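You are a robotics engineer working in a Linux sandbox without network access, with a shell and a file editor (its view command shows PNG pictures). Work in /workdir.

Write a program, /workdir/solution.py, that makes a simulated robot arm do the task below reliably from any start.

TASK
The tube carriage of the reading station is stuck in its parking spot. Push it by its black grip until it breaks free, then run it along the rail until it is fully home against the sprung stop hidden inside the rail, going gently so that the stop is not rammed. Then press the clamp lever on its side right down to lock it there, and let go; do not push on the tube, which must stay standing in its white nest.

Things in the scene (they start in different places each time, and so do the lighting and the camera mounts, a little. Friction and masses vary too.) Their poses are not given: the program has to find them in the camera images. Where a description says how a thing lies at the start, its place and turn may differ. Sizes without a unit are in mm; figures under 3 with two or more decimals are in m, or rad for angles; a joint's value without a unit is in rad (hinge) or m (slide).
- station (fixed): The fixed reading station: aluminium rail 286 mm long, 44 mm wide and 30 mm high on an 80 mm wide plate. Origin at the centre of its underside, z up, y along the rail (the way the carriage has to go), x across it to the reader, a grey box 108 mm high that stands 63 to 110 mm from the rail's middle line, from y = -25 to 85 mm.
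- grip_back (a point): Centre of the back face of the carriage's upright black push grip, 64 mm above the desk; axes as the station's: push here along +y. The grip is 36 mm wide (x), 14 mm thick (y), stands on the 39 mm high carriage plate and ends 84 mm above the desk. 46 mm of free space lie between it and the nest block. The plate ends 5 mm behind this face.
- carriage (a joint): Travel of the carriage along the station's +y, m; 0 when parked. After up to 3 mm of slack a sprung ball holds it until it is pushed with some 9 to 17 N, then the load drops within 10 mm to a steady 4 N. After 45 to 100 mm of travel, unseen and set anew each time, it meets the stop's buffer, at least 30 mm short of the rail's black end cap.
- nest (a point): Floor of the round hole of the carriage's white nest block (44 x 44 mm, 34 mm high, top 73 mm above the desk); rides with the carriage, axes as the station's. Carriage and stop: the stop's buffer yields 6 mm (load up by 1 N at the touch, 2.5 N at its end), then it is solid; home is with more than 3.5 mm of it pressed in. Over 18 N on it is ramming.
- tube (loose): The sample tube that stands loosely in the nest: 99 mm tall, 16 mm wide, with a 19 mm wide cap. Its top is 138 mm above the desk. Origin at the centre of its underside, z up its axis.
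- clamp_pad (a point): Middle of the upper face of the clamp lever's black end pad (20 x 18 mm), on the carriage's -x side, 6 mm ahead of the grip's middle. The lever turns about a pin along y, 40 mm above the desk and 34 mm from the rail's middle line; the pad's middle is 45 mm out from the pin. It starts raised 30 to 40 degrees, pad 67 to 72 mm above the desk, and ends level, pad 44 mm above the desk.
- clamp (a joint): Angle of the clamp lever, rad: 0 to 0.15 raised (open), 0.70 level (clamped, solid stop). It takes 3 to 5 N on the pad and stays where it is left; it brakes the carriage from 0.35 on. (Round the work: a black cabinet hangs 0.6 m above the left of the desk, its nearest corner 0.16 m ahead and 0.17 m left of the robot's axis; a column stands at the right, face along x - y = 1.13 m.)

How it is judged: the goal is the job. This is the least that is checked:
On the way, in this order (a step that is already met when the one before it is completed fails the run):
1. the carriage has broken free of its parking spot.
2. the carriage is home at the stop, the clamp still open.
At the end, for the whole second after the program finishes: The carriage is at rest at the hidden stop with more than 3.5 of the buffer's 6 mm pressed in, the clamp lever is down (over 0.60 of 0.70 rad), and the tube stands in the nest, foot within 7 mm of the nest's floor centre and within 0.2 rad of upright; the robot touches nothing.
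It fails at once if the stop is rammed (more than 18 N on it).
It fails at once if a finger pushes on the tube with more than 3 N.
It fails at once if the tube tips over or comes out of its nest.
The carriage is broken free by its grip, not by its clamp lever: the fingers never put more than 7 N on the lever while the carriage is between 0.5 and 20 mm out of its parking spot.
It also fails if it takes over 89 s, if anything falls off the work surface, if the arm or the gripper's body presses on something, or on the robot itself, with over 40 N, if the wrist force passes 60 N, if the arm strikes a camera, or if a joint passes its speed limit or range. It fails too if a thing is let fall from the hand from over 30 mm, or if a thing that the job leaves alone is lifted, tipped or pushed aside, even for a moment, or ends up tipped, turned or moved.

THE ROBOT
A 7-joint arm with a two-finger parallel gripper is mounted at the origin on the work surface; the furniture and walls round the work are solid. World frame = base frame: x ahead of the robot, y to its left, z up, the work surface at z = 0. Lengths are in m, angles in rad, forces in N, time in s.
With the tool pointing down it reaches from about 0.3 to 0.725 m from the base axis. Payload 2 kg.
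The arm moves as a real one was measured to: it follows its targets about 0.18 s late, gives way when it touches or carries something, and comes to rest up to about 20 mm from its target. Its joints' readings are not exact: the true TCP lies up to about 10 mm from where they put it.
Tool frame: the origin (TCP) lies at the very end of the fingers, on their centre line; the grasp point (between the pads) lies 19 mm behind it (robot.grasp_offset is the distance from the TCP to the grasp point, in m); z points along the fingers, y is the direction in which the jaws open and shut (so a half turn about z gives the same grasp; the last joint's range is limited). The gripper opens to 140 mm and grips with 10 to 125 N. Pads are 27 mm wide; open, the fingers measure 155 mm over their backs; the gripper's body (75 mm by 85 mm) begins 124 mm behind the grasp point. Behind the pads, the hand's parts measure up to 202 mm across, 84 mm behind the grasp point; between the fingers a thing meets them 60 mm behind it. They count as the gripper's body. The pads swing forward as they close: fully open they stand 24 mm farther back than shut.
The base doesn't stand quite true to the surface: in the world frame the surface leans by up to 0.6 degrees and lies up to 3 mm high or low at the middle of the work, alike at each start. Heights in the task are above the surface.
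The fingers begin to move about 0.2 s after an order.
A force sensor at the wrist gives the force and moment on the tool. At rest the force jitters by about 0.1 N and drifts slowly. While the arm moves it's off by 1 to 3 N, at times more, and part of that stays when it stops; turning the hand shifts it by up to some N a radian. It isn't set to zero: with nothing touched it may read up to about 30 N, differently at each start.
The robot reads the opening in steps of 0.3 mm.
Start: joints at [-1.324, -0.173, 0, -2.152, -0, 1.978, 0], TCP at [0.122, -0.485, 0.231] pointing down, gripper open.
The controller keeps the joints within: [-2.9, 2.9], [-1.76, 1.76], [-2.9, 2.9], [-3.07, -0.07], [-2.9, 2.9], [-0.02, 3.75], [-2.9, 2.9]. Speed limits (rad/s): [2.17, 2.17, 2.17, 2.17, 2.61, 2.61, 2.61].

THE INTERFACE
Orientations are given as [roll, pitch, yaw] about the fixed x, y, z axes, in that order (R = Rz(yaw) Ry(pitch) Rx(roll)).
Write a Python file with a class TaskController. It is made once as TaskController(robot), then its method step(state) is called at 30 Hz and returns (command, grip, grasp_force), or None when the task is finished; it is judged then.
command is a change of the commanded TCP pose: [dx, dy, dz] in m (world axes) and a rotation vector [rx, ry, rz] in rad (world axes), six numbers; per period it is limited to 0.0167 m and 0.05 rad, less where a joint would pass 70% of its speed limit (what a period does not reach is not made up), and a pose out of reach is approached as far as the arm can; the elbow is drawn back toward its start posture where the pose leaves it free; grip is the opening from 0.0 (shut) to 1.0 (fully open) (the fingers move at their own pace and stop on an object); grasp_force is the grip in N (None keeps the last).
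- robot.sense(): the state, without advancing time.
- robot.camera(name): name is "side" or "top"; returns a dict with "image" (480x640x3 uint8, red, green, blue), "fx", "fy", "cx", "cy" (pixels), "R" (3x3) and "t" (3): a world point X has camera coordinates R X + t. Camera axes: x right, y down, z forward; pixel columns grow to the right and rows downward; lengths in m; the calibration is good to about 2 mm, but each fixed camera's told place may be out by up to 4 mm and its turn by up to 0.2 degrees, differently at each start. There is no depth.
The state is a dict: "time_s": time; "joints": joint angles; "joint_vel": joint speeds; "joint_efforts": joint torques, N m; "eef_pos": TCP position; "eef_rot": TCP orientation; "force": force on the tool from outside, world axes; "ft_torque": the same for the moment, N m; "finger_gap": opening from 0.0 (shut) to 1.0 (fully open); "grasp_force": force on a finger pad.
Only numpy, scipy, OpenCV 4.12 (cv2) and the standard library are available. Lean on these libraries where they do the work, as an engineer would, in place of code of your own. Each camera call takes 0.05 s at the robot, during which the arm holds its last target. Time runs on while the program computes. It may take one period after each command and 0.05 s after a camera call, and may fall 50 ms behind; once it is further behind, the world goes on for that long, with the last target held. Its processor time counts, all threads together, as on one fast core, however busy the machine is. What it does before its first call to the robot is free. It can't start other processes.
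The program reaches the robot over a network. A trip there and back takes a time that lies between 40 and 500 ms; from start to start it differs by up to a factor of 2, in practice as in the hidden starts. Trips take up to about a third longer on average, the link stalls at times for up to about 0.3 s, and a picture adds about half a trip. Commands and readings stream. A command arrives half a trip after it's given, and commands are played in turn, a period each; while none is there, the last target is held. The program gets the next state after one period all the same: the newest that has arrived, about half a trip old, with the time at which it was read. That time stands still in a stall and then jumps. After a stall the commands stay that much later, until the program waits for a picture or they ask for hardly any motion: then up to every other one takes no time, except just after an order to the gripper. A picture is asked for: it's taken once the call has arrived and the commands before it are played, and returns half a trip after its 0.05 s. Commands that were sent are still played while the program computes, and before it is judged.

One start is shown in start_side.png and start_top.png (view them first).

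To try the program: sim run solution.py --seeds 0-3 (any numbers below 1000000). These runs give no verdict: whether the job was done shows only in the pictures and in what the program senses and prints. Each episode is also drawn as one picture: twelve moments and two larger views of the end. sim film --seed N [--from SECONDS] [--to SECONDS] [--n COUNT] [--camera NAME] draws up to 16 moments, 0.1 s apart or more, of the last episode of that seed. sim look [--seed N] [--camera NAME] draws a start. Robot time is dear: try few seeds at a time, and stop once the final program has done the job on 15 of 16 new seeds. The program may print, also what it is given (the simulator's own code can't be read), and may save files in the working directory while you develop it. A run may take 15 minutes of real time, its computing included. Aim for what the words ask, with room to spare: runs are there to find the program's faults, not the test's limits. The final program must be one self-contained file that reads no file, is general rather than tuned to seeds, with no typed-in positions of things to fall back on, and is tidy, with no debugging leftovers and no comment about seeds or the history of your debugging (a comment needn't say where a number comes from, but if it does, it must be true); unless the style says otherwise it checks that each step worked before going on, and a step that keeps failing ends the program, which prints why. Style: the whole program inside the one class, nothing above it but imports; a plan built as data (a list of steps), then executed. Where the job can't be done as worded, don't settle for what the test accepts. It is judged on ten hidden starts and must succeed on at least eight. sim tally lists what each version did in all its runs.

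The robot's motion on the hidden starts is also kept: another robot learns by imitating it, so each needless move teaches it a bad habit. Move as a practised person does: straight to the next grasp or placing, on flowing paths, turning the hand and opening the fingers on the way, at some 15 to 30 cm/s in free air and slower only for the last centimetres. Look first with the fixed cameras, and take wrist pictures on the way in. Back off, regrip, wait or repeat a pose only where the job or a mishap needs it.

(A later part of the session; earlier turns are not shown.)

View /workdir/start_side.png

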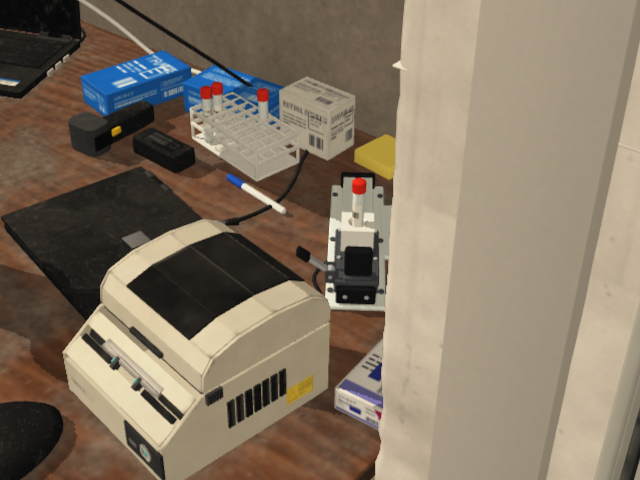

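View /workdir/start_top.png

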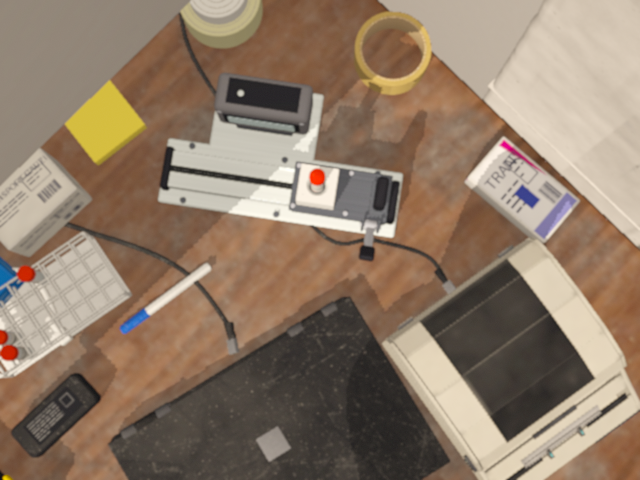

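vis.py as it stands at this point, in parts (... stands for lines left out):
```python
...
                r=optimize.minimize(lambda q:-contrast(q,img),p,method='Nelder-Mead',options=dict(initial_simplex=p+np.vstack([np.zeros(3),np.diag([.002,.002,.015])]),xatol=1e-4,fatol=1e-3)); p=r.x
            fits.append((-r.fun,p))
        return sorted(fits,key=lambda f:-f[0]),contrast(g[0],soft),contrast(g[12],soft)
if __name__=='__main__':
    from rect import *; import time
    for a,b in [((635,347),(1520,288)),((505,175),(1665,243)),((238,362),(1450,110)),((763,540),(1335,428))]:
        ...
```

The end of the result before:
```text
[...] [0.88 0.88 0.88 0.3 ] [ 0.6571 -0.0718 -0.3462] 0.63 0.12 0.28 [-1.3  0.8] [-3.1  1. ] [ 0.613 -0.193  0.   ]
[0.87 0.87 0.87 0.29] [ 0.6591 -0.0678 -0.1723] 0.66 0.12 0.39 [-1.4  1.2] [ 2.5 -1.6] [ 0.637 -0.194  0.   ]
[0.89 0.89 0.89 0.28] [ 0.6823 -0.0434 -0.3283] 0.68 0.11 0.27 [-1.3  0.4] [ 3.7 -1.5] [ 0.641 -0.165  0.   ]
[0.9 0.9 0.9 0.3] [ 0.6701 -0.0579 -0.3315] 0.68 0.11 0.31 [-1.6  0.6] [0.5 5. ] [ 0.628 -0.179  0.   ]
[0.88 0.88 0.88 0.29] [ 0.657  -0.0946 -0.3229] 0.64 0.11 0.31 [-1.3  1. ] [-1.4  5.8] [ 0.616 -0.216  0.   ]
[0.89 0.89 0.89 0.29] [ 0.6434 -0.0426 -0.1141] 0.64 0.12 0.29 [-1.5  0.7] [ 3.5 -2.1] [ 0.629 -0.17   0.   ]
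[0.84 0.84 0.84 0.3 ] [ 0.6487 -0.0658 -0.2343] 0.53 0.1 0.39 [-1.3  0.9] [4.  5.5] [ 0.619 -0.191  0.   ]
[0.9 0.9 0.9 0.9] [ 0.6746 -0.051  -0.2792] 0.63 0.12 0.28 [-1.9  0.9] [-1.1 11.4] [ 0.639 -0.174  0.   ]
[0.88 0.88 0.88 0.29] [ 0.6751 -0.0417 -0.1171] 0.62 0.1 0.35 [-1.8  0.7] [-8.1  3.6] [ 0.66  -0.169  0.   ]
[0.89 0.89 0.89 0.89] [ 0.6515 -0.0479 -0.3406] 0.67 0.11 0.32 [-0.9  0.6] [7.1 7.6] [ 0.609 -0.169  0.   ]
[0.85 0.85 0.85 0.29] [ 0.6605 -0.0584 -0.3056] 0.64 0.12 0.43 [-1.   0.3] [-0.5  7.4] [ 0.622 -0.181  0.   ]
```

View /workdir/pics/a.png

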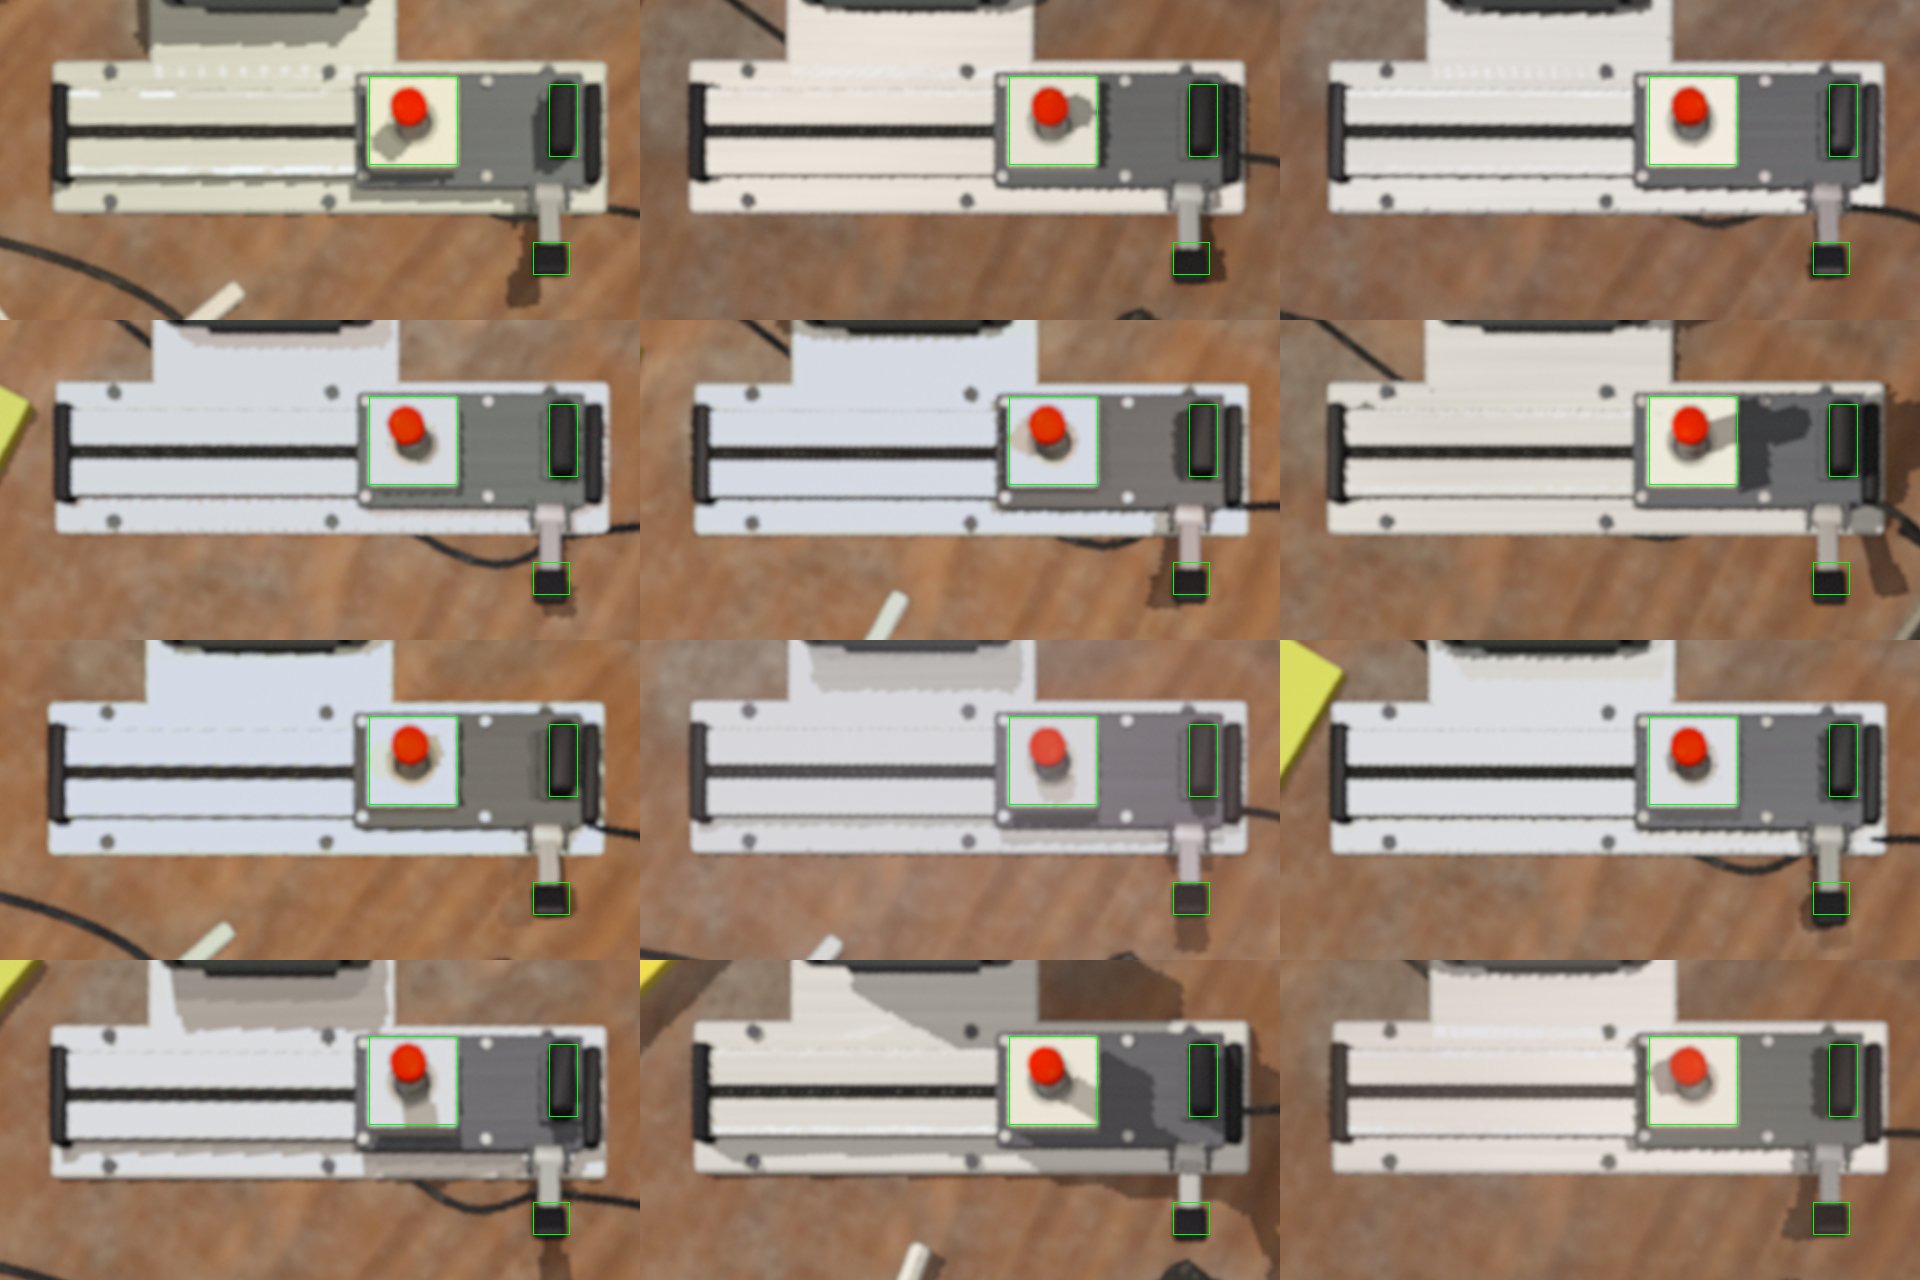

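```bash
cd /workdir; python3 - <<'E'
src=open('vis.py').read().split("if __name__")[0]
src+='''
import pickle,time
from scipy.spatial.transform import Rotation as Ro
from scipy.interpolate import CubicSpline
class TaskController(V):
    def __init__(s,r):
        s.r=r; s.g=s.run(); s.log=[]; s.pics=[]; s.ph=0
    def step(s,st):
        s.st=st
        try: p,R=next(s.g)
        except StopIteration:
            pickle.dump(dict(log=s.log,pics=s.pics,pose=s.pose),open('data/r_%d.pkl'%time.time_ns(),'wb')); return None
        c=np.r_[p-s.p,(R*s.R.inv()).as_rotvec()]; s.p=p.copy(); s.R=R
        s.log.append(dict(st,cmd=p.copy(),ph=s.ph,rot=R.as_euler('xyz')))
        return c,0.,40.
    def mv(s,b,T,R1=None):
        a=s.p.copy();R0=s.R; w=((R1 or R0)*R0.inv()).as_rotvec()
        n=int(T*30); s.ph+=1
        for i in range(1,n+1):
            u=i/n;u=u*u*(3-2*u); yield a+(b-a)*u,Ro.from_rotvec(w*u)*R0
    def snap(s): s.pics.append({n:s.r.camera(n) for n in('top','side')})
    def run(s):
        s.p=s.st['eef_pos'].copy(); s.R=Ro.from_euler('xyz',s.st['eef_rot'])
        s.snap(); s.pose=pose=s.locate(s.pics[0]['top'])[0][0][1]
        R=Ro.from_euler('xyz',[np.pi,0,pose[2]])
        P=lambda x,y,z:s.place(pose,np.array([x,s.GRIP_Y+y,z]))
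        ey=P(0,1,0)-P(0,0,0)
        yield from s.mv(P(0,-.03,.22),3,R)
        yield from s.mv(s.p,1)
        yield from s.mv(s.p+P(0,-.03,.11)-s.st['eef_pos'],1.2)
        yield from s.mv(s.p,1)
        yield from s.mv(s.p+P(0,-.03,.062)-s.st['eef_pos'],1.2)
        yield from s.mv(s.p,1)
        s.snap()
        f0=s.st['force'].copy(); s.ph+=1
        for i in range(600):
            y=(s.st['eef_pos']-P(0,0,0))@ey; f=(f0-s.st['force'])@ey
            if f>24 or (y>.025 and f>11): break
            yield s.p+ey*.012/30,R
        yield from s.mv(s.p,1.5)
        s.snap()
        y=(s.st['eef_pos']-P(0,0,0))@ey
        yield from s.mv(s.p-ey*.025,1)
        yield from s.mv(s.p,1)
        yield from s.mv(s.p+P(-.072,y-.005,.1)-s.st['eef_pos'],1.2)
        yield from s.mv(s.p,1)
        yield from s.mv(s.p+P(-.072,y+.0205,.1)-s.st['eef_pos'],.8)
        yield from s.mv(s.p,1)
        s.snap()
        f0=s.st['force'].copy(); s.ph+=1
        for i in range(300):
            if s.st['force'][2]-f0[2]>12 or s.st['eef_pos'][2]<.025: break
            yield s.p-[0,0,.015/30],R
        yield from s.mv(s.p,1)
        s.snap()
        yield from s.mv(s.p+[0,0,.1],1.2)
        yield from s.mv(s.p,1)
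        s.snap()
'''
open('exp.py','w').write(src)
E
sim run exp.py --seeds 0
cat > pl.py <<'E'
import sys,glob,pickle,numpy as np,cv2
def load(k):
    d=pickle.load(open(sorted(glob.glob('data/r_*'))[k],'rb')); L=d['log']; p=d['pose']
    c,s=np.cos(p[2]),np.sin(p[2]); M=np.array([[c,-s,0],[s,c,0],[0,0,1]])
    g=lambda n:np.array([l[n] for l in L])
    o=np.array([p[0],p[1],0])+M@[0,-.1285,0]
    return d,dict(t=g('time_s'),pos=(g('eef_pos')-o)@M*1e3,cmd=(g('cmd')-o)@M*1e3,f=(g('force')-L[0]['force'])@M,ph=g('ph'),rot=g('eef_rot'),gap=g('finger_gap'),rc=g('rot'))
if __name__=='__main__':
    np.set_printoptions(precision=1,suppress=True,linewidth=200,floatmode='fixed')
    d,a=load(int(sys.argv[1])); n=int(sys.argv[2])
    from scipy.spatial.transform import Rotation as Ro
    for i in range(0,len(a['t']),n):
        if len(sys.argv)>3 and not float(sys.argv[3])<a['t'][i]<float(sys.argv[4]): continue
        print(i,'%.2f'%a['t'][i],a['ph'][i],'pos',a['pos'][i],'c-p',a['cmd'][i]-a['pos'][i],'f',a['f'][i],'r',np.degrees((Ro.from_euler('xyz',a['rot'][i])*Ro.from_euler('xyz',a['rc'][i]).inv()).as_rotvec()),'%.2f'%a['gap'][i])
E
python3 pl.py -1 6; python3 -c "import matplotlib"
```

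```text
seed 0: ran (43.74 s, 0.07 s of it while the program computed)
  peaks (forces smoothed over 0.04 s; joint_speed as a share of its limit): {'wrist_N': 16.73, 'joint_speed': 0.2}
seed 0 drawn, picture: /workdir/pics/film_13_0.png
1 run
0 0.00 1 pos [-363.9 -440.3  229.5] c-p [ 0.1  0.2 -0.0] f [0.0 0.0 0.0] r [ 0.0  0.0 -0.0] 1.00
6 0.92 1 pos [-363.9 -440.4  229.5] c-p [ 6.3  7.1 -0.2] f [-0.0  0.1  0.0] r [ 0.0  0.0 -1.0] 1.00
12 1.12 1 pos [-363.9 -440.3  229.5] c-p [20.6 23.2 -0.5] f [-0.2 -0.0 -0.0] r [ 0.0  0.0 -3.2] 1.00
18 1.31 1 pos [-361.1 -437.9  229.0] c-p [39.0 44.7 -0.6] f [-1.6 -0.5 -0.4] r [ 0.1  0.1 -6.0] 0.69
24 1.50 1 pos [-349.6 -427.6  227.1] c-p [54.3 64.6  0.7] f [-0.7  0.7 -0.2] r [ 0.3  0.3 -8.3] 0.35
30 1.69 1 pos [-330.0 -408.7  224.5] c-p [65.9 80.9  2.4] f [-0.4 -0.8 -0.6] r [  0.4   0.7 -10.0] 0.01
36 1.91 1 pos [-301.5 -377.5  223.7] c-p [71.6 88.2  2.3] f [ 0.0 -0.5  0.1] r [  0.5   0.8 -10.7] 0.00
42 2.10 1 pos [-272.6 -343.7  223.8] c-p [78.6 94.9  1.3] f [-1.1 -0.2  1.0] r [  0.5   0.8 -11.5] 0.00
48 2.31 1 pos [-240.1 -302.3  223.4] c-p [82.3 94.4  0.7] f [-1.1  0.7  1.2] r [  0.3   0.8 -11.6] 0.00
54 2.49 1 pos [-212.6 -263.3  223.2] c-p [90.3 95.4  0.0] f [-2.2 -0.4 -0.7] r [ -0.2   0.7 -12.1] 0.00
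60 2.72 1 pos [-176.6 -215.4  222.6] c-p [87.6 85.0 -0.3] f [-1.3  1.7 -1.5] r [ -0.5   0.5 -11.0] 0.00
66 2.90 1 pos [-143.9 -176.7  221.7] c-p [84.8 80.0 -0.2] f [-0.4 -0.9  0.5] r [ -0.1   0.0 -10.7] 0.00
72 3.12 1 pos [-105.5 -133.7  220.1] c-p [71.4 65.3  0.8] f [-0.8  0.1 -0.7] r [ 0.3 -0.6 -9.0] 0.00
78 3.32 1 pos [-72.1 -99.9 218.4] c-p [57.1 53.0  2.0] f [ 0.4 -1.8 -0.1] r [ 0.1 -1.0 -7.2] 0.00
84 3.49 1 pos [-48.0 -73.9 217.0] c-p [44.8 40.3  3.1] f [-1.4  0.3 -0.9] r [ 0.2 -1.2 -5.4] 0.00
90 3.72 2 pos [-24.2 -47.0 216.0] c-p [24.2 17.0  4.0] f [-1.5 -1.2 -0.3] r [ 0.3 -1.1 -2.4] 0.00
96 3.92 2 pos [ -9.7 -30.5 215.3] c-p [9.7 0.5 4.7] f [-1.2 -0.2 -0.8] r [ 0.5 -1.1 -0.5] 0.00
102 4.11 2 pos [ -2.9 -24.7 214.7] c-p [ 2.9 -5.3  5.3] f [-1.1 -0.6 -0.0] r [ 0.6 -1.0  0.0] 0.00
108 4.31 2 pos [ -1.4 -26.9 214.9] c-p [ 1.4 -3.1  5.1] f [-1.4 -0.9 -0.5] r [ 0.3 -0.9 -0.1] 0.00
114 4.52 2 pos [ -0.9 -28.7 215.1] c-p [ 0.9 -1.3  4.9] f [-1.5 -0.9 -0.2] r [ 0.1 -0.8 -0.2] 0.00
120 4.72 3 pos [ -0.7 -29.6 214.8] c-p [ 0.7 -0.4  4.9] f [-1.7 -0.9 -0.0] r [-0.2 -0.7 -0.3] 0.00
126 4.92 3 pos [ -0.5 -30.6 214.6] c-p [ 0.5  0.6 -5.0] f [-1.5 -0.7 -0.1] r [-0.4 -0.6 -0.3] 0.00
132 5.09 3 pos [ -0.3 -31.6 214.5] c-p [  0.5   1.5 -25.6] f [-1.7 -0.9 -0.2] r [-0.6 -0.5 -0.4] 0.00
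138 5.31 3 pos [ -0.9 -32.5 211.6] c-p [  1.3   2.3 -48.3] f [-1.1 -1.1 -0.1] r [-0.7 -0.2 -0.4] 0.00
144 5.52 3 pos [ -1.2 -32.8 196.0] c-p [  1.8   2.5 -57.5] f [-1.8 -1.9  1.5] r [-0.5  0.4 -0.4] 0.00
150 5.72 3 pos [  0.1 -32.6 169.2] c-p [  0.6   2.3 -48.6] f [-0.5 -1.9  0.8] r [-0.4  0.5 -0.4] 0.00
156 5.90 4 pos [  0.1 -32.5 144.1] c-p [  0.5   2.1 -29.0] f [-1.1 -2.2  0.6] r [-0.3  0.6 -0.4] 0.00
162 6.12 4 pos [ -0.4 -32.6 121.7] c-p [ 1.0  2.2 -6.5] f [-1.8 -0.7 -0.5] r [-0.3  0.6 -0.3] 0.00
168 6.30 4 pos [ -0.8 -33.0 112.9] c-p [1.5 2.7 2.3] f [-1.8 -1.2 -0.5] r [-0.4  0.7 -0.3] 0.00
174 6.51 4 pos [ -0.7 -33.2 112.3] c-p [1.3 2.8 2.9] f [-1.7 -0.9  0.0] r [-0.4  0.7 -0.4] 0.00
180 6.71 4 pos [ -0.6 -33.1 112.1] c-p [1.3 2.7 3.0] f [-1.5 -0.6  0.1] r [-0.5  0.7 -0.5] 0.00
186 6.91 5 pos [ -0.6 -33.1 112.0] c-p [1.3 2.8 3.1] f [-1.9 -0.6  0.1] r [-0.5  0.7 -0.6] 0.00
192 7.11 5 pos [ -0.6 -33.1 111.9] c-p [ 1.3  3.0 -1.6] f [-1.9 -0.6  0.1] r [-0.5  0.8 -0.7] 0.00
198 7.31 5 pos [ -0.6 -33.1 111.8] c-p [  1.4   3.7 -11.5] f [-1.6 -0.7 -0.0] r [-0.5  0.8 -0.8] 0.00
204 7.51 5 pos [ -0.3 -33.0 111.1] c-p [  1.3   4.3 -23.0] f [-1.6 -0.6  0.2] r [-0.5  0.7 -0.8] 0.00
210 7.72 5 pos [ -0.6 -32.3 104.0] c-p [  1.7   4.4 -27.7] f [-1.7 -0.5  0.0] r [-0.6  0.6 -0.8] 0.00
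216 7.90 5 pos [ -0.7 -31.5  92.3] c-p [  1.9   4.1 -24.5] f [-1.7 -0.2  0.6] r [-0.5  0.6 -0.7] 0.00
222 8.12 6 pos [ -0.6 -30.7  78.0] c-p [  1.8   3.4 -12.9] f [-1.9 -0.8  0.2] r [-0.5  0.6 -0.7] 0.00
228 8.32 6 pos [ -0.5 -30.1  68.2] c-p [ 1.8  2.8 -3.0] f [-1.6 -1.2  0.0] r [-0.5  0.7 -0.7] 0.00
234 8.52 6 pos [ -0.5 -29.8  63.8] c-p [1.7 2.6 1.3] f [-1.6 -0.7 -0.2] r [-0.5  0.7 -0.7] 0.00
240 8.72 6 pos [ -0.3 -29.8  63.7] c-p [1.6 2.5 1.5] f [-1.4 -0.9  0.1] r [-0.5  0.7 -0.7] 0.00
246 8.92 6 pos [ -0.3 -29.8  63.7] c-p [1.6 2.6 1.5] f [-1.5 -0.9  0.1] r [-0.5  0.7 -0.8] 0.00
252 9.12 7 pos [ -0.3 -29.8  63.6] c-p [1.6 2.9 1.5] f [-1.5 -1.0 -0.0] r [-0.5  0.7 -0.8] 0.00
258 10.07 7 pos [ -0.3 -29.8  63.6] c-p [1.6 5.4 1.6] f [-1.5 -1.1  0.2] r [-0.5  0.7 -0.8] 0.00
264 10.25 7 pos [ -0.3 -29.6  63.6] c-p [1.6 7.6 1.6] f [-1.8 -1.2  0.2] r [-0.5  0.7 -0.8] 0.00
270 10.47 7 pos [ -0.3 -27.5  63.6] c-p [1.6 7.8 1.6] f [-1.3 -0.5 -0.1] r [-0.5  0.7 -0.7] 0.00
276 10.67 7 pos [ -0.3 -24.8  63.6] c-p [1.6 7.5 1.6] f [-1.0 -1.1  0.5] r [-0.4  0.7 -0.5] 0.00
282 10.85 7 pos [ -0.3 -22.6  63.6] c-p [1.6 7.7 1.6] f [-1.7 -1.2 -0.0] r [-0.4  0.7 -0.4] 0.00
288 11.04 7 pos [ -0.4 -20.4  63.5] c-p [1.6 8.0 1.6] f [-1.3 -1.1 -0.0] r [-0.4  0.7 -0.2] 0.00
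294 11.26 7 pos [ -0.4 -18.0  63.5] c-p [1.7 7.9 1.6] f [-1.8 -1.5 -0.1] r [-0.4  0.7 -0.1] 0.00
300 11.46 7 pos [ -0.4 -15.6  63.5] c-p [1.7 8.0 1.6] f [-1.3 -1.1 -0.4] r [-0.4  0.7  0.1] 0.00
306 11.67 7 pos [ -0.5 -13.2  63.5] c-p [1.8 7.9 1.7] f [-1.5 -1.3  0.2] r [-0.3  0.6  0.3] 0.00
312 11.83 7 pos [ -0.5 -11.2  63.5] c-p [1.8 8.3 1.7] f [-1.5 -1.2 -0.2] r [-0.3  0.6  0.4] 0.00
318 12.07 7 pos [ -0.5 -10.5  63.5] c-p [ 1.8 10.0  1.7] f [-1.2 -2.0  0.1] r [-0.4  0.7  0.5] -0.00
324 12.26 7 pos [ -0.5 -10.4  63.5] c-p [ 1.8 12.3  1.7] f [-1.5 -2.8  0.8] r [-0.4  0.7  0.5] -0.00
330 12.46 7 pos [ -0.5 -10.3  63.5] c-p [ 1.8 14.6  1.7] f [-1.9 -3.7  1.6] r [-0.5  0.7  0.5] -0.00
336 12.67 7 pos [ -0.5 -10.2  63.5] c-p [ 1.8 16.9  1.7] f [-2.0 -4.6  2.1] r [-0.6  0.7  0.6] -0.00
342 12.84 7 pos [-0.5 -9.1 63.5] c-p [ 1.8 18.3  1.7] f [-2.0 -4.5  2.2] r [-0.6  0.7  0.7] -0.00
348 13.07 7 pos [-0.5 -8.4 63.5] c-p [ 1.8 19.9  1.7] f [-1.7 -5.8  2.6] r [-0.6  0.7  0.8] -0.00
354 13.25 7 pos [-0.5 -8.3 63.5] c-p [ 1.8 22.2  1.7] f [-1.9 -6.7  3.0] r [-0.7  0.7  0.8] -0.00
360 13.47 7 pos [-0.5 -8.0 63.5] c-p [ 1.8 24.4  1.7] f [-2.4 -7.6  3.3] r [-0.8  0.8  0.8] -0.00
366 13.65 7 pos [-0.5 -7.9 63.5] c-p [ 1.8 26.6  1.7] f [-2.4 -8.6  3.3] r [-0.8  0.8  0.7] -0.00
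372 13.87 7 pos [-0.5 -7.7 63.5] c-p [ 1.8 28.9  1.7] f [-2.5 -9.5  3.5] r [-0.9  0.8  0.6] -0.00
378 14.07 7 pos [-0.5 -7.6 63.5] c-p [ 1.8 31.1  1.7] f [ -2.7 -10.1   3.7] r [-0.9  0.8  0.5] -0.00
384 14.26 7 pos [-0.5 -7.3 63.5] c-p [ 1.8 33.3  1.6] f [ -2.8 -11.1   3.6] r [-1.0  0.8  0.5] -0.00
390 14.46 7 pos [-0.5 -7.2 63.5] c-p [ 1.8 35.6  1.6] f [ -2.9 -12.1   3.8] r [-1.0  0.8  0.4] -0.00
396 14.67 7 pos [-0.5 -7.1 63.6] c-p [ 1.8 37.9  1.6] f [ -3.0 -12.9   3.9] r [-1.1  0.9  0.3] -0.00
402 14.87 7 pos [-0.5 -7.1 63.6] c-p [ 1.7 40.2  1.6] f [ -3.2 -13.6   3.8] r [-1.3  0.9  0.3] -0.00
408 15.07 7 pos [-0.4 -7.0 63.6] c-p [ 1.7 42.6  1.5] f [ -3.3 -14.2   4.1] r [-1.5  1.0  0.3] -0.00
414 15.27 7 pos [-0.4 -6.9 63.7] c-p [ 1.7 44.9  1.5] f [ -3.4 -15.1   4.2] r [-1.6  1.0  0.3] -0.00
420 15.47 7 pos [-0.4 -6.9 63.7] c-p [ 1.7 47.2  1.5] f [ -3.6 -15.9   4.2] r [-1.8  1.0  0.3] -0.00
426 15.67 7 pos [-0.4 -6.7 63.7] c-p [ 1.6 49.5  1.4] f [ -3.3 -16.2   4.2] r [-1.9  1.1  0.3] -0.00
432 15.87 7 pos [-0.4  0.4 63.8] c-p [ 1.7 44.7  1.4] f [-0.9 -6.9  0.9] r [-1.9  1.0  0.5] -0.00
438 16.06 7 pos [-0.3 22.5 63.7] c-p [ 1.6 25.1  1.5] f [ 0.5 -4.1 -0.3] r [-1.6  0.6  1.0] -0.00
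444 16.27 7 pos [-0.3 29.2 63.7] c-p [ 1.6 20.7  1.5] f [-0.0 -4.5 -0.3] r [-1.5  0.5  1.1] -0.00
450 16.40 7 pos [-0.3 29.4 63.7] c-p [ 1.6 23.0  1.5] f [-0.3 -4.9 -0.3] r [-1.4  0.5  1.1] -0.00
456 16.67 7 pos [-0.3 30.8 63.7] c-p [ 1.6 24.0  1.5] f [-0.2 -4.4 -0.4] r [-1.4  0.5  1.0] -0.00
462 16.86 7 pos [-0.3 33.0 63.7] c-p [ 1.6 24.1  1.5] f [ 0.4 -4.7 -0.4] r [-1.4  0.4  1.0] -0.00
468 17.06 7 pos [-0.3 35.5 63.7] c-p [ 1.6 24.1  1.5] f [ 0.5 -4.8 -0.1] r [-1.5  0.4  1.0] -0.00
474 17.27 7 pos [-0.3 38.0 63.7] c-p [ 1.6 24.0  1.5] f [ 0.4 -4.9 -0.5] r [-1.5  0.3  1.0] -0.00
480 17.45 7 pos [-0.3 40.1 63.6] c-p [ 1.6 24.2  1.5] f [ 0.4 -5.1 -0.9] r [-1.5  0.3  1.0] -0.00
486 17.63 7 pos [-0.3 42.3 63.6] c-p [ 1.5 24.5  1.5] f [ 0.4 -4.5 -1.2] r [-1.5  0.3  1.0] -0.00
492 17.85 7 pos [-0.3 44.8 63.6] c-p [ 1.5 24.3  1.6] f [ 0.5 -4.2 -0.8] r [-1.5  0.2  1.0] -0.00
498 18.07 7 pos [-0.2 47.4 63.6] c-p [ 1.5 24.1  1.5] f [ 0.5 -4.2 -0.2] r [-1.5  0.2  1.0] -0.00
504 18.27 7 pos [-0.2 49.9 63.6] c-p [ 1.5 24.1  1.6] f [ 0.4 -4.8 -0.7] r [-1.5  0.2  1.0] -0.00
510 18.46 7 pos [-0.2 52.2 63.6] c-p [ 1.5 24.2  1.5] f [ 0.4 -4.9 -0.1] r [-1.5  0.2  1.0] -0.00
516 18.67 7 pos [-0.2 54.7 63.6] c-p [ 1.4 24.1  1.5] f [ 0.2 -4.7 -0.6] r [-1.5  0.1  1.0] -0.00
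522 18.86 7 pos [-0.2 57.0 63.6] c-p [ 1.4 24.2  1.5] f [ 0.1 -4.3 -0.3] r [-1.5  0.1  1.0] -0.00
528 19.03 7 pos [-0.2 59.1 63.6] c-p [ 1.4 24.5  1.5] f [ 0.1 -4.8 -0.1] r [-1.5  0.1  1.0] -0.00
534 19.27 7 pos [-0.1 61.9 63.6] c-p [ 1.4 24.0  1.5] f [-0.4 -4.6 -0.2] r [-1.5  0.1  1.0] -0.00
540 19.47 7 pos [-0.1 64.3 63.6] c-p [ 1.4 24.0  1.5] f [-0.4 -4.7 -0.1] r [-1.5  0.0  1.0] -0.00
546 19.67 7 pos [-0.1 66.7 63.6] c-p [ 1.3 24.0  1.5] f [-0.5 -4.2  0.1] r [-1.5  0.0  1.0] -0.00
552 19.86 7 pos [-0.1 69.1 63.6] c-p [ 1.3 24.1  1.5] f [-0.5 -4.9 -0.0] r [-1.5 -0.0  1.0] -0.00
558 20.07 7 pos [-0.0 71.6 63.6] c-p [ 1.3 24.0  1.6] f [-0.3 -4.4  0.0] r [-1.5 -0.0  1.0] -0.00
564 20.25 7 pos [-0.0 73.8 63.6] c-p [ 1.3 24.1  1.6] f [-0.7 -4.7  0.2] r [-1.5 -0.1  1.0] -0.00
570 20.46 7 pos [-0.0 76.3 63.6] c-p [ 1.3 24.0  1.6] f [-0.7 -4.6  0.2] r [-1.5 -0.1  1.0] -0.00
576 20.66 7 pos [ 0.0 78.8 63.6] c-p [ 1.3 24.0  1.6] f [-0.4 -4.6  0.1] r [-1.5 -0.1  1.0] -0.00
582 20.87 7 pos [ 0.0 81.3 63.6] c-p [ 1.2 23.8  1.6] f [-0.9 -4.7  0.6] r [-1.5 -0.1  1.0] -0.00
588 21.06 7 pos [ 0.1 83.7 63.6] c-p [ 1.2 23.9  1.6] f [-1.1 -4.9  0.6] r [-1.5 -0.2  1.0] -0.00
594 21.26 7 pos [ 0.1 86.1 63.6] c-p [ 1.2 23.8  1.5] f [-0.9 -4.5  1.0] r [-1.5 -0.2  1.0] -0.00
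600 21.47 7 pos [ 0.1 87.6 63.6] c-p [ 1.2 24.7  1.5] f [-1.6 -5.6  1.1] r [-1.6 -0.2  1.0] -0.00
606 21.65 7 pos [ 0.1 88.3 63.6] c-p [ 1.2 26.4  1.5] f [-1.7 -5.6  0.9] r [-1.6 -0.2  0.9] -0.00
612 21.87 7 pos [ 0.1 90.2 63.7] c-p [ 1.2 26.9  1.5] f [-1.5 -6.3  1.6] r [-1.6 -0.3  0.9] -0.00
618 22.07 7 pos [ 0.1 91.9 63.6] c-p [ 1.2 27.7  1.5] f [-1.6 -6.8  1.6] r [-1.6 -0.3  0.9] -0.00
624 22.15 7 pos [ 0.1 92.5 63.6] c-p [ 1.2 29.4  1.5] f [-1.8 -6.9  1.1] r [-1.6 -0.3  0.9] -0.00
630 22.47 7 pos [ 0.1 93.8 63.7] c-p [ 1.2 30.6  1.5] f [-1.8 -8.3  1.4] r [-1.5 -0.2  0.8] -0.00
636 22.66 7 pos [ 0.0 93.8 63.7] c-p [ 1.2 32.9  1.5] f [-1.7 -8.8  1.4] r [-1.5 -0.1  0.7] -0.00
642 22.86 7 pos [-0.0 94.0 63.7] c-p [ 1.3 35.1  1.5] f [-1.4 -9.6  1.4] r [-1.5 -0.1  0.6] -0.00
648 23.05 7 pos [-0.0 94.2 63.7] c-p [ 1.3 37.4  1.5] f [ -1.7 -10.9   1.8] r [-1.5 -0.0  0.6] -0.00
654 23.27 7 pos [-0.1 94.3 63.8] c-p [ 1.3 39.7  1.4] f [ -1.7 -11.8   1.7] r [-1.6  0.0  0.5] -0.00
660 23.43 8 pos [-0.1 94.4 63.8] c-p [ 1.4 40.4  1.4] f [ -1.7 -12.5   1.8] r [-1.6  0.1  0.4] -0.00
666 23.66 8 pos [-0.1 94.5 63.8] c-p [ 1.4 40.2  1.4] f [ -1.7 -13.7   1.7] r [-1.7  0.2  0.3] -0.00
672 23.87 8 pos [-0.1 94.6 63.8] c-p [ 1.4 40.2  1.3] f [ -1.7 -14.4   1.9] r [-1.8  0.3  0.3] -0.00
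678 24.06 8 pos [-0.1 94.6 63.8] c-p [ 1.4 40.2  1.3] f [ -1.7 -14.3   1.7] r [-1.8  0.3  0.3] -0.00
684 24.06 8 pos [-0.1 94.6 63.8] c-p [ 1.4 40.2  1.3] f [ -1.7 -14.3   1.7] r [-1.8  0.3  0.3] -0.00
690 24.47 8 pos [-0.1 94.5 63.8] c-p [ 1.4 40.2  1.3] f [ -1.6 -14.3   1.8] r [-1.8  0.3  0.3] -0.00
696 24.65 8 pos [-0.1 94.5 63.9] c-p [ 1.4 40.2  1.3] f [ -1.8 -14.3   1.9] r [-1.9  0.3  0.3] -0.00
702 24.87 9 pos [-0.1 94.5 63.9] c-p [ 1.4 40.1  1.3] f [ -1.7 -14.3   1.8] r [-1.9  0.3  0.3] -0.00
708 25.82 9 pos [-0.1 94.5 63.8] c-p [ 1.4 36.8  1.3] f [ -1.8 -14.2   1.8] r [-1.9  0.3  0.3] -0.00
714 26.00 9 pos [-0.1 94.5 63.9] c-p [ 1.4 30.2  1.3] f [ -1.7 -13.9   1.8] r [-1.9  0.3  0.3] -0.00
720 26.18 9 pos [-0.1 94.3 63.9] c-p [ 1.4 23.0  1.3] f [ -2.0 -12.7   1.7] r [-1.9  0.3  0.3] -0.00
726 26.42 9 pos [-0.0 94.0 63.9] c-p [ 1.3 17.6  1.3] f [ -2.5 -10.1   1.4] r [-1.9  0.4  0.3] -0.00
732 26.61 10 pos [ 0.0 93.8 63.9] c-p [ 1.3 16.0  1.3] f [-2.9 -7.8  1.2] r [-1.9  0.4  0.3] -0.00
738 26.82 10 pos [ 0.0 93.6 63.9] c-p [ 1.2 16.2  1.3] f [-3.3 -6.3  1.1] r [-1.9  0.4  0.2] -0.00
744 26.92 10 pos [ 0.1 93.5 63.9] c-p [ 1.2 16.2  1.3] f [-3.4 -6.0  1.1] r [-1.9  0.4  0.2] -0.00
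750 27.20 10 pos [ 0.0 93.5 63.8] c-p [ 1.2 16.2  1.3] f [-3.4 -6.0  1.1] r [-1.9  0.3  0.2] -0.00
756 27.42 10 pos [ 0.0 93.5 63.8] c-p [ 1.2 16.2  1.3] f [-3.3 -5.9  1.2] r [-1.9  0.3  0.2] -0.00
762 27.59 11 pos [ 0.0 93.5 63.8] c-p [ 1.1 16.2  1.4] f [-3.3 -5.9  1.1] r [-1.9  0.3  0.2] -0.00
768 27.81 11 pos [ 0.0 93.5 63.8] c-p [-5.9 15.8  4.9] f [-3.3 -5.9  1.1] r [-1.9  0.3  0.2] -0.00
774 27.98 11 pos [ 0.0 93.5 63.8] c-p [-20.2  15.0  12.1] f [-3.4 -6.0  1.1] r [-1.9  0.3  0.2] -0.00
780 28.21 11 pos [-0.1 93.5 63.8] c-p [-37.6  14.1  20.9] f [-1.8 -5.5  0.7] r [-1.9  0.4  0.2] -0.00
786 28.41 11 pos [-2.4 93.4 64.8] c-p [-52.3  13.3  28.5] f [ 1.5 -4.6 -1.3] r [-1.8  0.3  0.1] -0.00
792 28.42 11 pos [-2.8 93.4 65.0] c-p [-64.2  12.6  34.4] f [ 1.1 -4.4 -1.1] r [-1.8  0.3  0.1] -0.00
798 28.82 12 pos [-34.5  98.8  83.1] c-p [-36.3   6.9  18.2] f [-2.1 -1.8 -0.1] r [-1.0  0.4  0.4] -0.00
804 29.02 12 pos [-44.9 103.2  86.8] c-p [-25.9   2.5  14.6] f [-1.0 -0.1  0.4] r [-0.7  0.5  0.8] -0.00
810 29.21 12 pos [-56.2 101.6  90.8] c-p [-14.5   4.1  10.5] f [-1.3 -1.9 -0.1] r [-0.7  0.7  0.9] -0.00
816 29.39 12 pos [-63.7 100.6  95.8] c-p [-7.0  5.2  5.5] f [-2.2 -0.9  0.1] r [-0.7  0.7  0.9] -0.00
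822 29.60 12 pos [-66.5 100.2  96.8] c-p [-4.3  5.6  4.5] f [-2.0 -0.8 -0.4] r [-0.7  0.7  0.9] -0.00
828 29.81 13 pos [-67.3 100.0  96.2] c-p [-3.5  5.8  5.2] f [-1.6 -0.5 -0.1] r [-0.6  0.8  0.9] -0.00
834 30.01 13 pos [-67.3 100.0  96.2] c-p [-4.4  8.8  5.9] f [-1.4 -0.7 -0.1] r [-0.6  0.8  0.9] -0.00
840 30.15 13 pos [-67.3 100.0  96.2] c-p [-6.1 14.2  7.3] f [-1.5 -0.8  0.0] r [-0.6  0.8  0.9] -0.00
846 30.42 13 pos [-67.7 101.9  96.2] c-p [-7.3 17.2  8.5] f [-1.0 -1.0 -0.1] r [-0.6  0.8  1.1] -0.00
852 30.62 14 pos [-68.3 104.7  96.3] c-p [-7.2 16.1  8.9] f [-1.5 -1.3 -0.0] r [-0.6  0.8  1.2] -0.00
858 30.81 14 pos [-68.9 109.1  97.2] c-p [-6.6 11.7  8.0] f [-1.6 -1.0  0.1] r [-0.6  0.7  1.2] -0.00
864 30.99 14 pos [-69.7 114.4  98.5] c-p [-5.8  6.3  6.7] f [-1.7 -0.8  0.4] r [-0.6  0.6  1.2] -0.00
870 31.22 14 pos [-70.0 116.6  99.1] c-p [-5.5  4.1  6.0] f [-1.3 -0.9  0.1] r [-0.6  0.5  1.2] -0.00
876 31.42 14 pos [-70.0 116.6  99.1] c-p [-5.5  4.1  6.1] f [-1.2 -1.0  0.0] r [-0.6  0.5  1.2] -0.00
882 31.61 15 pos [-70.1 116.6  99.1] c-p [-5.4  4.1  5.6] f [-1.4 -0.8  0.1] r [-0.6  0.5  1.2] -0.00
888 32.63 15 pos [-70.1 116.6  99.1] c-p [-5.4  4.1  2.6] f [-1.2 -0.9  0.1] r [-0.6  0.5  1.2] -0.00
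894 32.85 15 pos [-70.2 116.6  99.0] c-p [-5.3  4.2 -0.3] f [-1.5 -1.0  0.2] r [-0.6  0.5  1.2] -0.00
900 33.05 15 pos [-71.7 116.2  97.6] c-p [-3.8  4.5 -2.0] f [-1.5 -0.7  0.3] r [-0.6  0.7  1.2] -0.00
906 33.26 15 pos [-72.9 115.9  95.6] c-p [-2.6  4.8 -2.9] f [-1.0 -0.6  0.1] r [-0.5  0.7  1.2] -0.00
912 33.46 15 pos [-73.7 115.8  93.5] c-p [-1.8  5.0 -3.8] f [-1.5 -0.4  0.1] r [-0.5  0.7  1.2] -0.00
918 33.66 15 pos [-74.5 115.6  91.5] c-p [-1.0  5.2 -4.8] f [-1.2 -0.8  0.1] r [-0.5  0.6  1.2] -0.00
924 33.86 15 pos [-75.2 115.4  89.5] c-p [-0.3  5.3 -5.9] f [-1.2 -0.9  0.5] r [-0.5  0.6  1.2] -0.00
930 34.06 15 pos [-75.9 115.3  87.5] c-p [ 0.4  5.5 -6.8] f [-1.2 -0.9  0.3] r [-0.5  0.5  1.2] -0.00
936 34.26 15 pos [-76.2 115.3  84.7] c-p [ 0.7  5.5 -7.1] f [-1.5 -1.3  0.2] r [-0.5  0.5  1.2] -0.00
942 34.44 15 pos [-76.2 115.3  81.8] c-p [ 0.7  5.5 -7.2] f [-1.5 -1.1  0.1] r [-0.5  0.5  1.2] -0.00
948 34.64 15 pos [-76.2 115.3  78.7] c-p [ 0.7  5.4 -7.1] f [-1.6 -0.7  0.4] r [-0.5  0.5  1.2] -0.00
954 34.85 15 pos [-76.2 115.4  77.4] c-p [ 0.7  5.4 -8.8] f [-2.7 -1.0  3.4] r [-0.5  0.5  1.2] 0.00
960 35.05 15 pos [-76.5 115.4  77.1] c-p [  1.0   5.4 -11.5] f [-2.6 -0.9  3.5] r [-0.5  0.6  1.2] -0.00
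966 35.26 15 pos [-77.7 115.4  75.2] c-p [  2.2   5.4 -12.6] f [-2.9 -1.5  4.0] r [-0.5  0.6  1.2] -0.00
972 35.45 15 pos [-79.4 115.4  72.4] c-p [  3.9   5.4 -12.7] f [-3.8 -1.4  3.8] r [-0.5  0.8  1.2] -0.00
978 35.64 15 pos [-81.1 115.4  69.0] c-p [  5.6   5.3 -12.3] f [-3.8 -0.8  3.7] r [-0.4  1.0  1.3] -0.00
984 35.85 15 pos [-82.7 115.4  65.2] c-p [  7.2   5.3 -11.6] f [-5.0 -0.8  3.7] r [-0.4  1.2  1.3] -0.00
990 36.02 15 pos [-83.8 115.5  62.2] c-p [  8.3   5.3 -11.6] f [-4.6 -1.2  4.4] r [-0.3  1.3  1.3] -0.00
996 36.25 15 pos [-84.5 115.6  58.5] c-p [  9.0   5.2 -10.9] f [-4.5 -0.9  3.2] r [-0.3  1.3  1.3] -0.00
1002 36.44 15 pos [-83.9 115.8  55.5] c-p [  8.4   5.0 -10.8] f [-4.8 -1.3  3.1] r [-0.3  1.3  1.3] -0.00
1008 36.66 15 pos [-83.6 115.9  52.0] c-p [  8.1   4.9 -10.3] f [-4.6 -1.1  3.0] r [-0.3  1.3  1.3] -0.00
1014 36.85 15 pos [-83.6 115.9  49.5] c-p [  8.1   4.9 -10.8] f [-4.8 -0.9  4.3] r [-0.3  1.3  1.3] -0.00
1020 37.06 15 pos [-83.7 115.9  48.7] c-p [  8.2   4.8 -13.1] f [-5.4 -0.9  6.7] r [-0.3  1.3  1.3] -0.00
1026 37.26 15 pos [-83.7 115.9  48.7] c-p [  8.2   4.8 -16.0] f [-5.9 -1.1  8.6] r [-0.3  1.2  1.3] 0.00
1032 37.44 15 pos [-83.7 115.9  48.5] c-p [  8.2   4.8 -18.9] f [-6.5 -1.4 10.3] r [-0.3  1.2  1.3] 0.00
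1038 37.66 16 pos [-83.8 115.9  48.4] c-p [  8.3   4.8 -20.7] f [-7.1 -1.7 12.6] r [-0.3  1.2  1.3] 0.00
1044 37.85 16 pos [-83.8 115.9  48.3] c-p [  8.3   4.8 -20.6] f [-7.8 -1.8 14.6] r [-0.3  1.2  1.3] 0.00
1050 38.05 16 pos [-83.8 116.0  48.2] c-p [  8.3   4.8 -20.6] f [-8.1 -1.9 15.5] r [-0.3  1.2  1.3] 0.00
1056 38.26 16 pos [-83.8 116.0  48.2] c-p [  8.3   4.8 -20.6] f [-8.2 -1.8 15.5] r [-0.3  1.2  1.2] 0.00
1062 38.45 16 pos [-83.8 115.9  48.2] c-p [  8.3   4.8 -20.6] f [-8.1 -1.8 15.5] r [-0.3  1.2  1.2] 0.00
1068 39.40 17 pos [-83.8 116.0  48.2] c-p [  8.3   4.8 -19.7] f [-8.1 -1.8 15.6] r [-0.3  1.2  1.2] 0.00
1074 39.59 17 pos [-83.8 116.0  48.2] c-p [ 8.3  4.8 -7.9] f [-8.0 -1.8 15.5] r [-0.3  1.2  1.3] 0.00
1080 39.80 17 pos [-83.8 116.0  48.2] c-p [ 8.3  4.8 13.0] f [-8.2 -1.7 15.5] r [-0.3  1.2  1.2] 0.00
1086 40.00 17 pos [-83.6 116.0  48.5] c-p [ 8.1  4.8 37.4] f [-7.2 -1.4  8.5] r [-0.3  1.2  1.3] 0.00
1092 40.20 17 pos [-81.3 116.6  50.8] c-p [ 5.8  4.1 58.0] f [-1.6 -1.0 -0.3] r [-0.3  0.9  1.2] -0.00
1098 40.40 17 pos [-73.3 118.5  67.3] c-p [-2.2  2.2 57.0] f [-2.0 -0.9 -0.1] r [-0.4 -0.2  1.2] -0.00
1104 40.60 18 pos [-71.8 118.6  93.9] c-p [-3.7  2.1 33.7] f [-1.6 -0.6 -0.3] r [-0.5 -0.5  1.2] -0.00
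1110 40.79 18 pos [-72.0 118.4 113.8] c-p [-3.5  2.3 13.8] f [-1.7 -1.0  0.5] r [-0.6 -0.6  1.2] -0.00
1116 41.00 18 pos [-72.2 118.3 120.9] c-p [-3.3  2.4  6.7] f [-1.7 -1.0  0.4] r [-0.6 -0.7  1.2] -0.00
1122 41.19 18 pos [-72.4 118.2 120.8] c-p [-3.1  2.5  6.8] f [-1.5 -0.8 -0.2] r [-0.6 -0.6  1.2] -0.00
1128 41.38 18 pos [-72.5 118.2 120.8] c-p [-3.0  2.5  6.8] f [-1.4 -0.8 -0.0] r [-0.6 -0.6  1.2] -0.00
Traceback (most recent call last):
  File "<string>", line 1, in <module>
    import matplotlib
ModuleNotFoundError: No module named 'matplotlib'
```

View /workdir/pics/film_13_0.png

```bash
cd /workdir; python3 -c "
from pl import *
d,a=load(-1)
P=d['pics'][1:]
cv2.imwrite('pics/a.png',cv2.resize(np.vstack([np.hstack([p['side']['image'][20:320,240:430,::-1] for p in P]),np.hstack([p['top']['image'][80:290,190:380,::-1] for p in P])]),None,fx=2.1,fy=2.1,interpolation=cv2.INTER_CUBIC))"
```

View /workdir/pics/a.png

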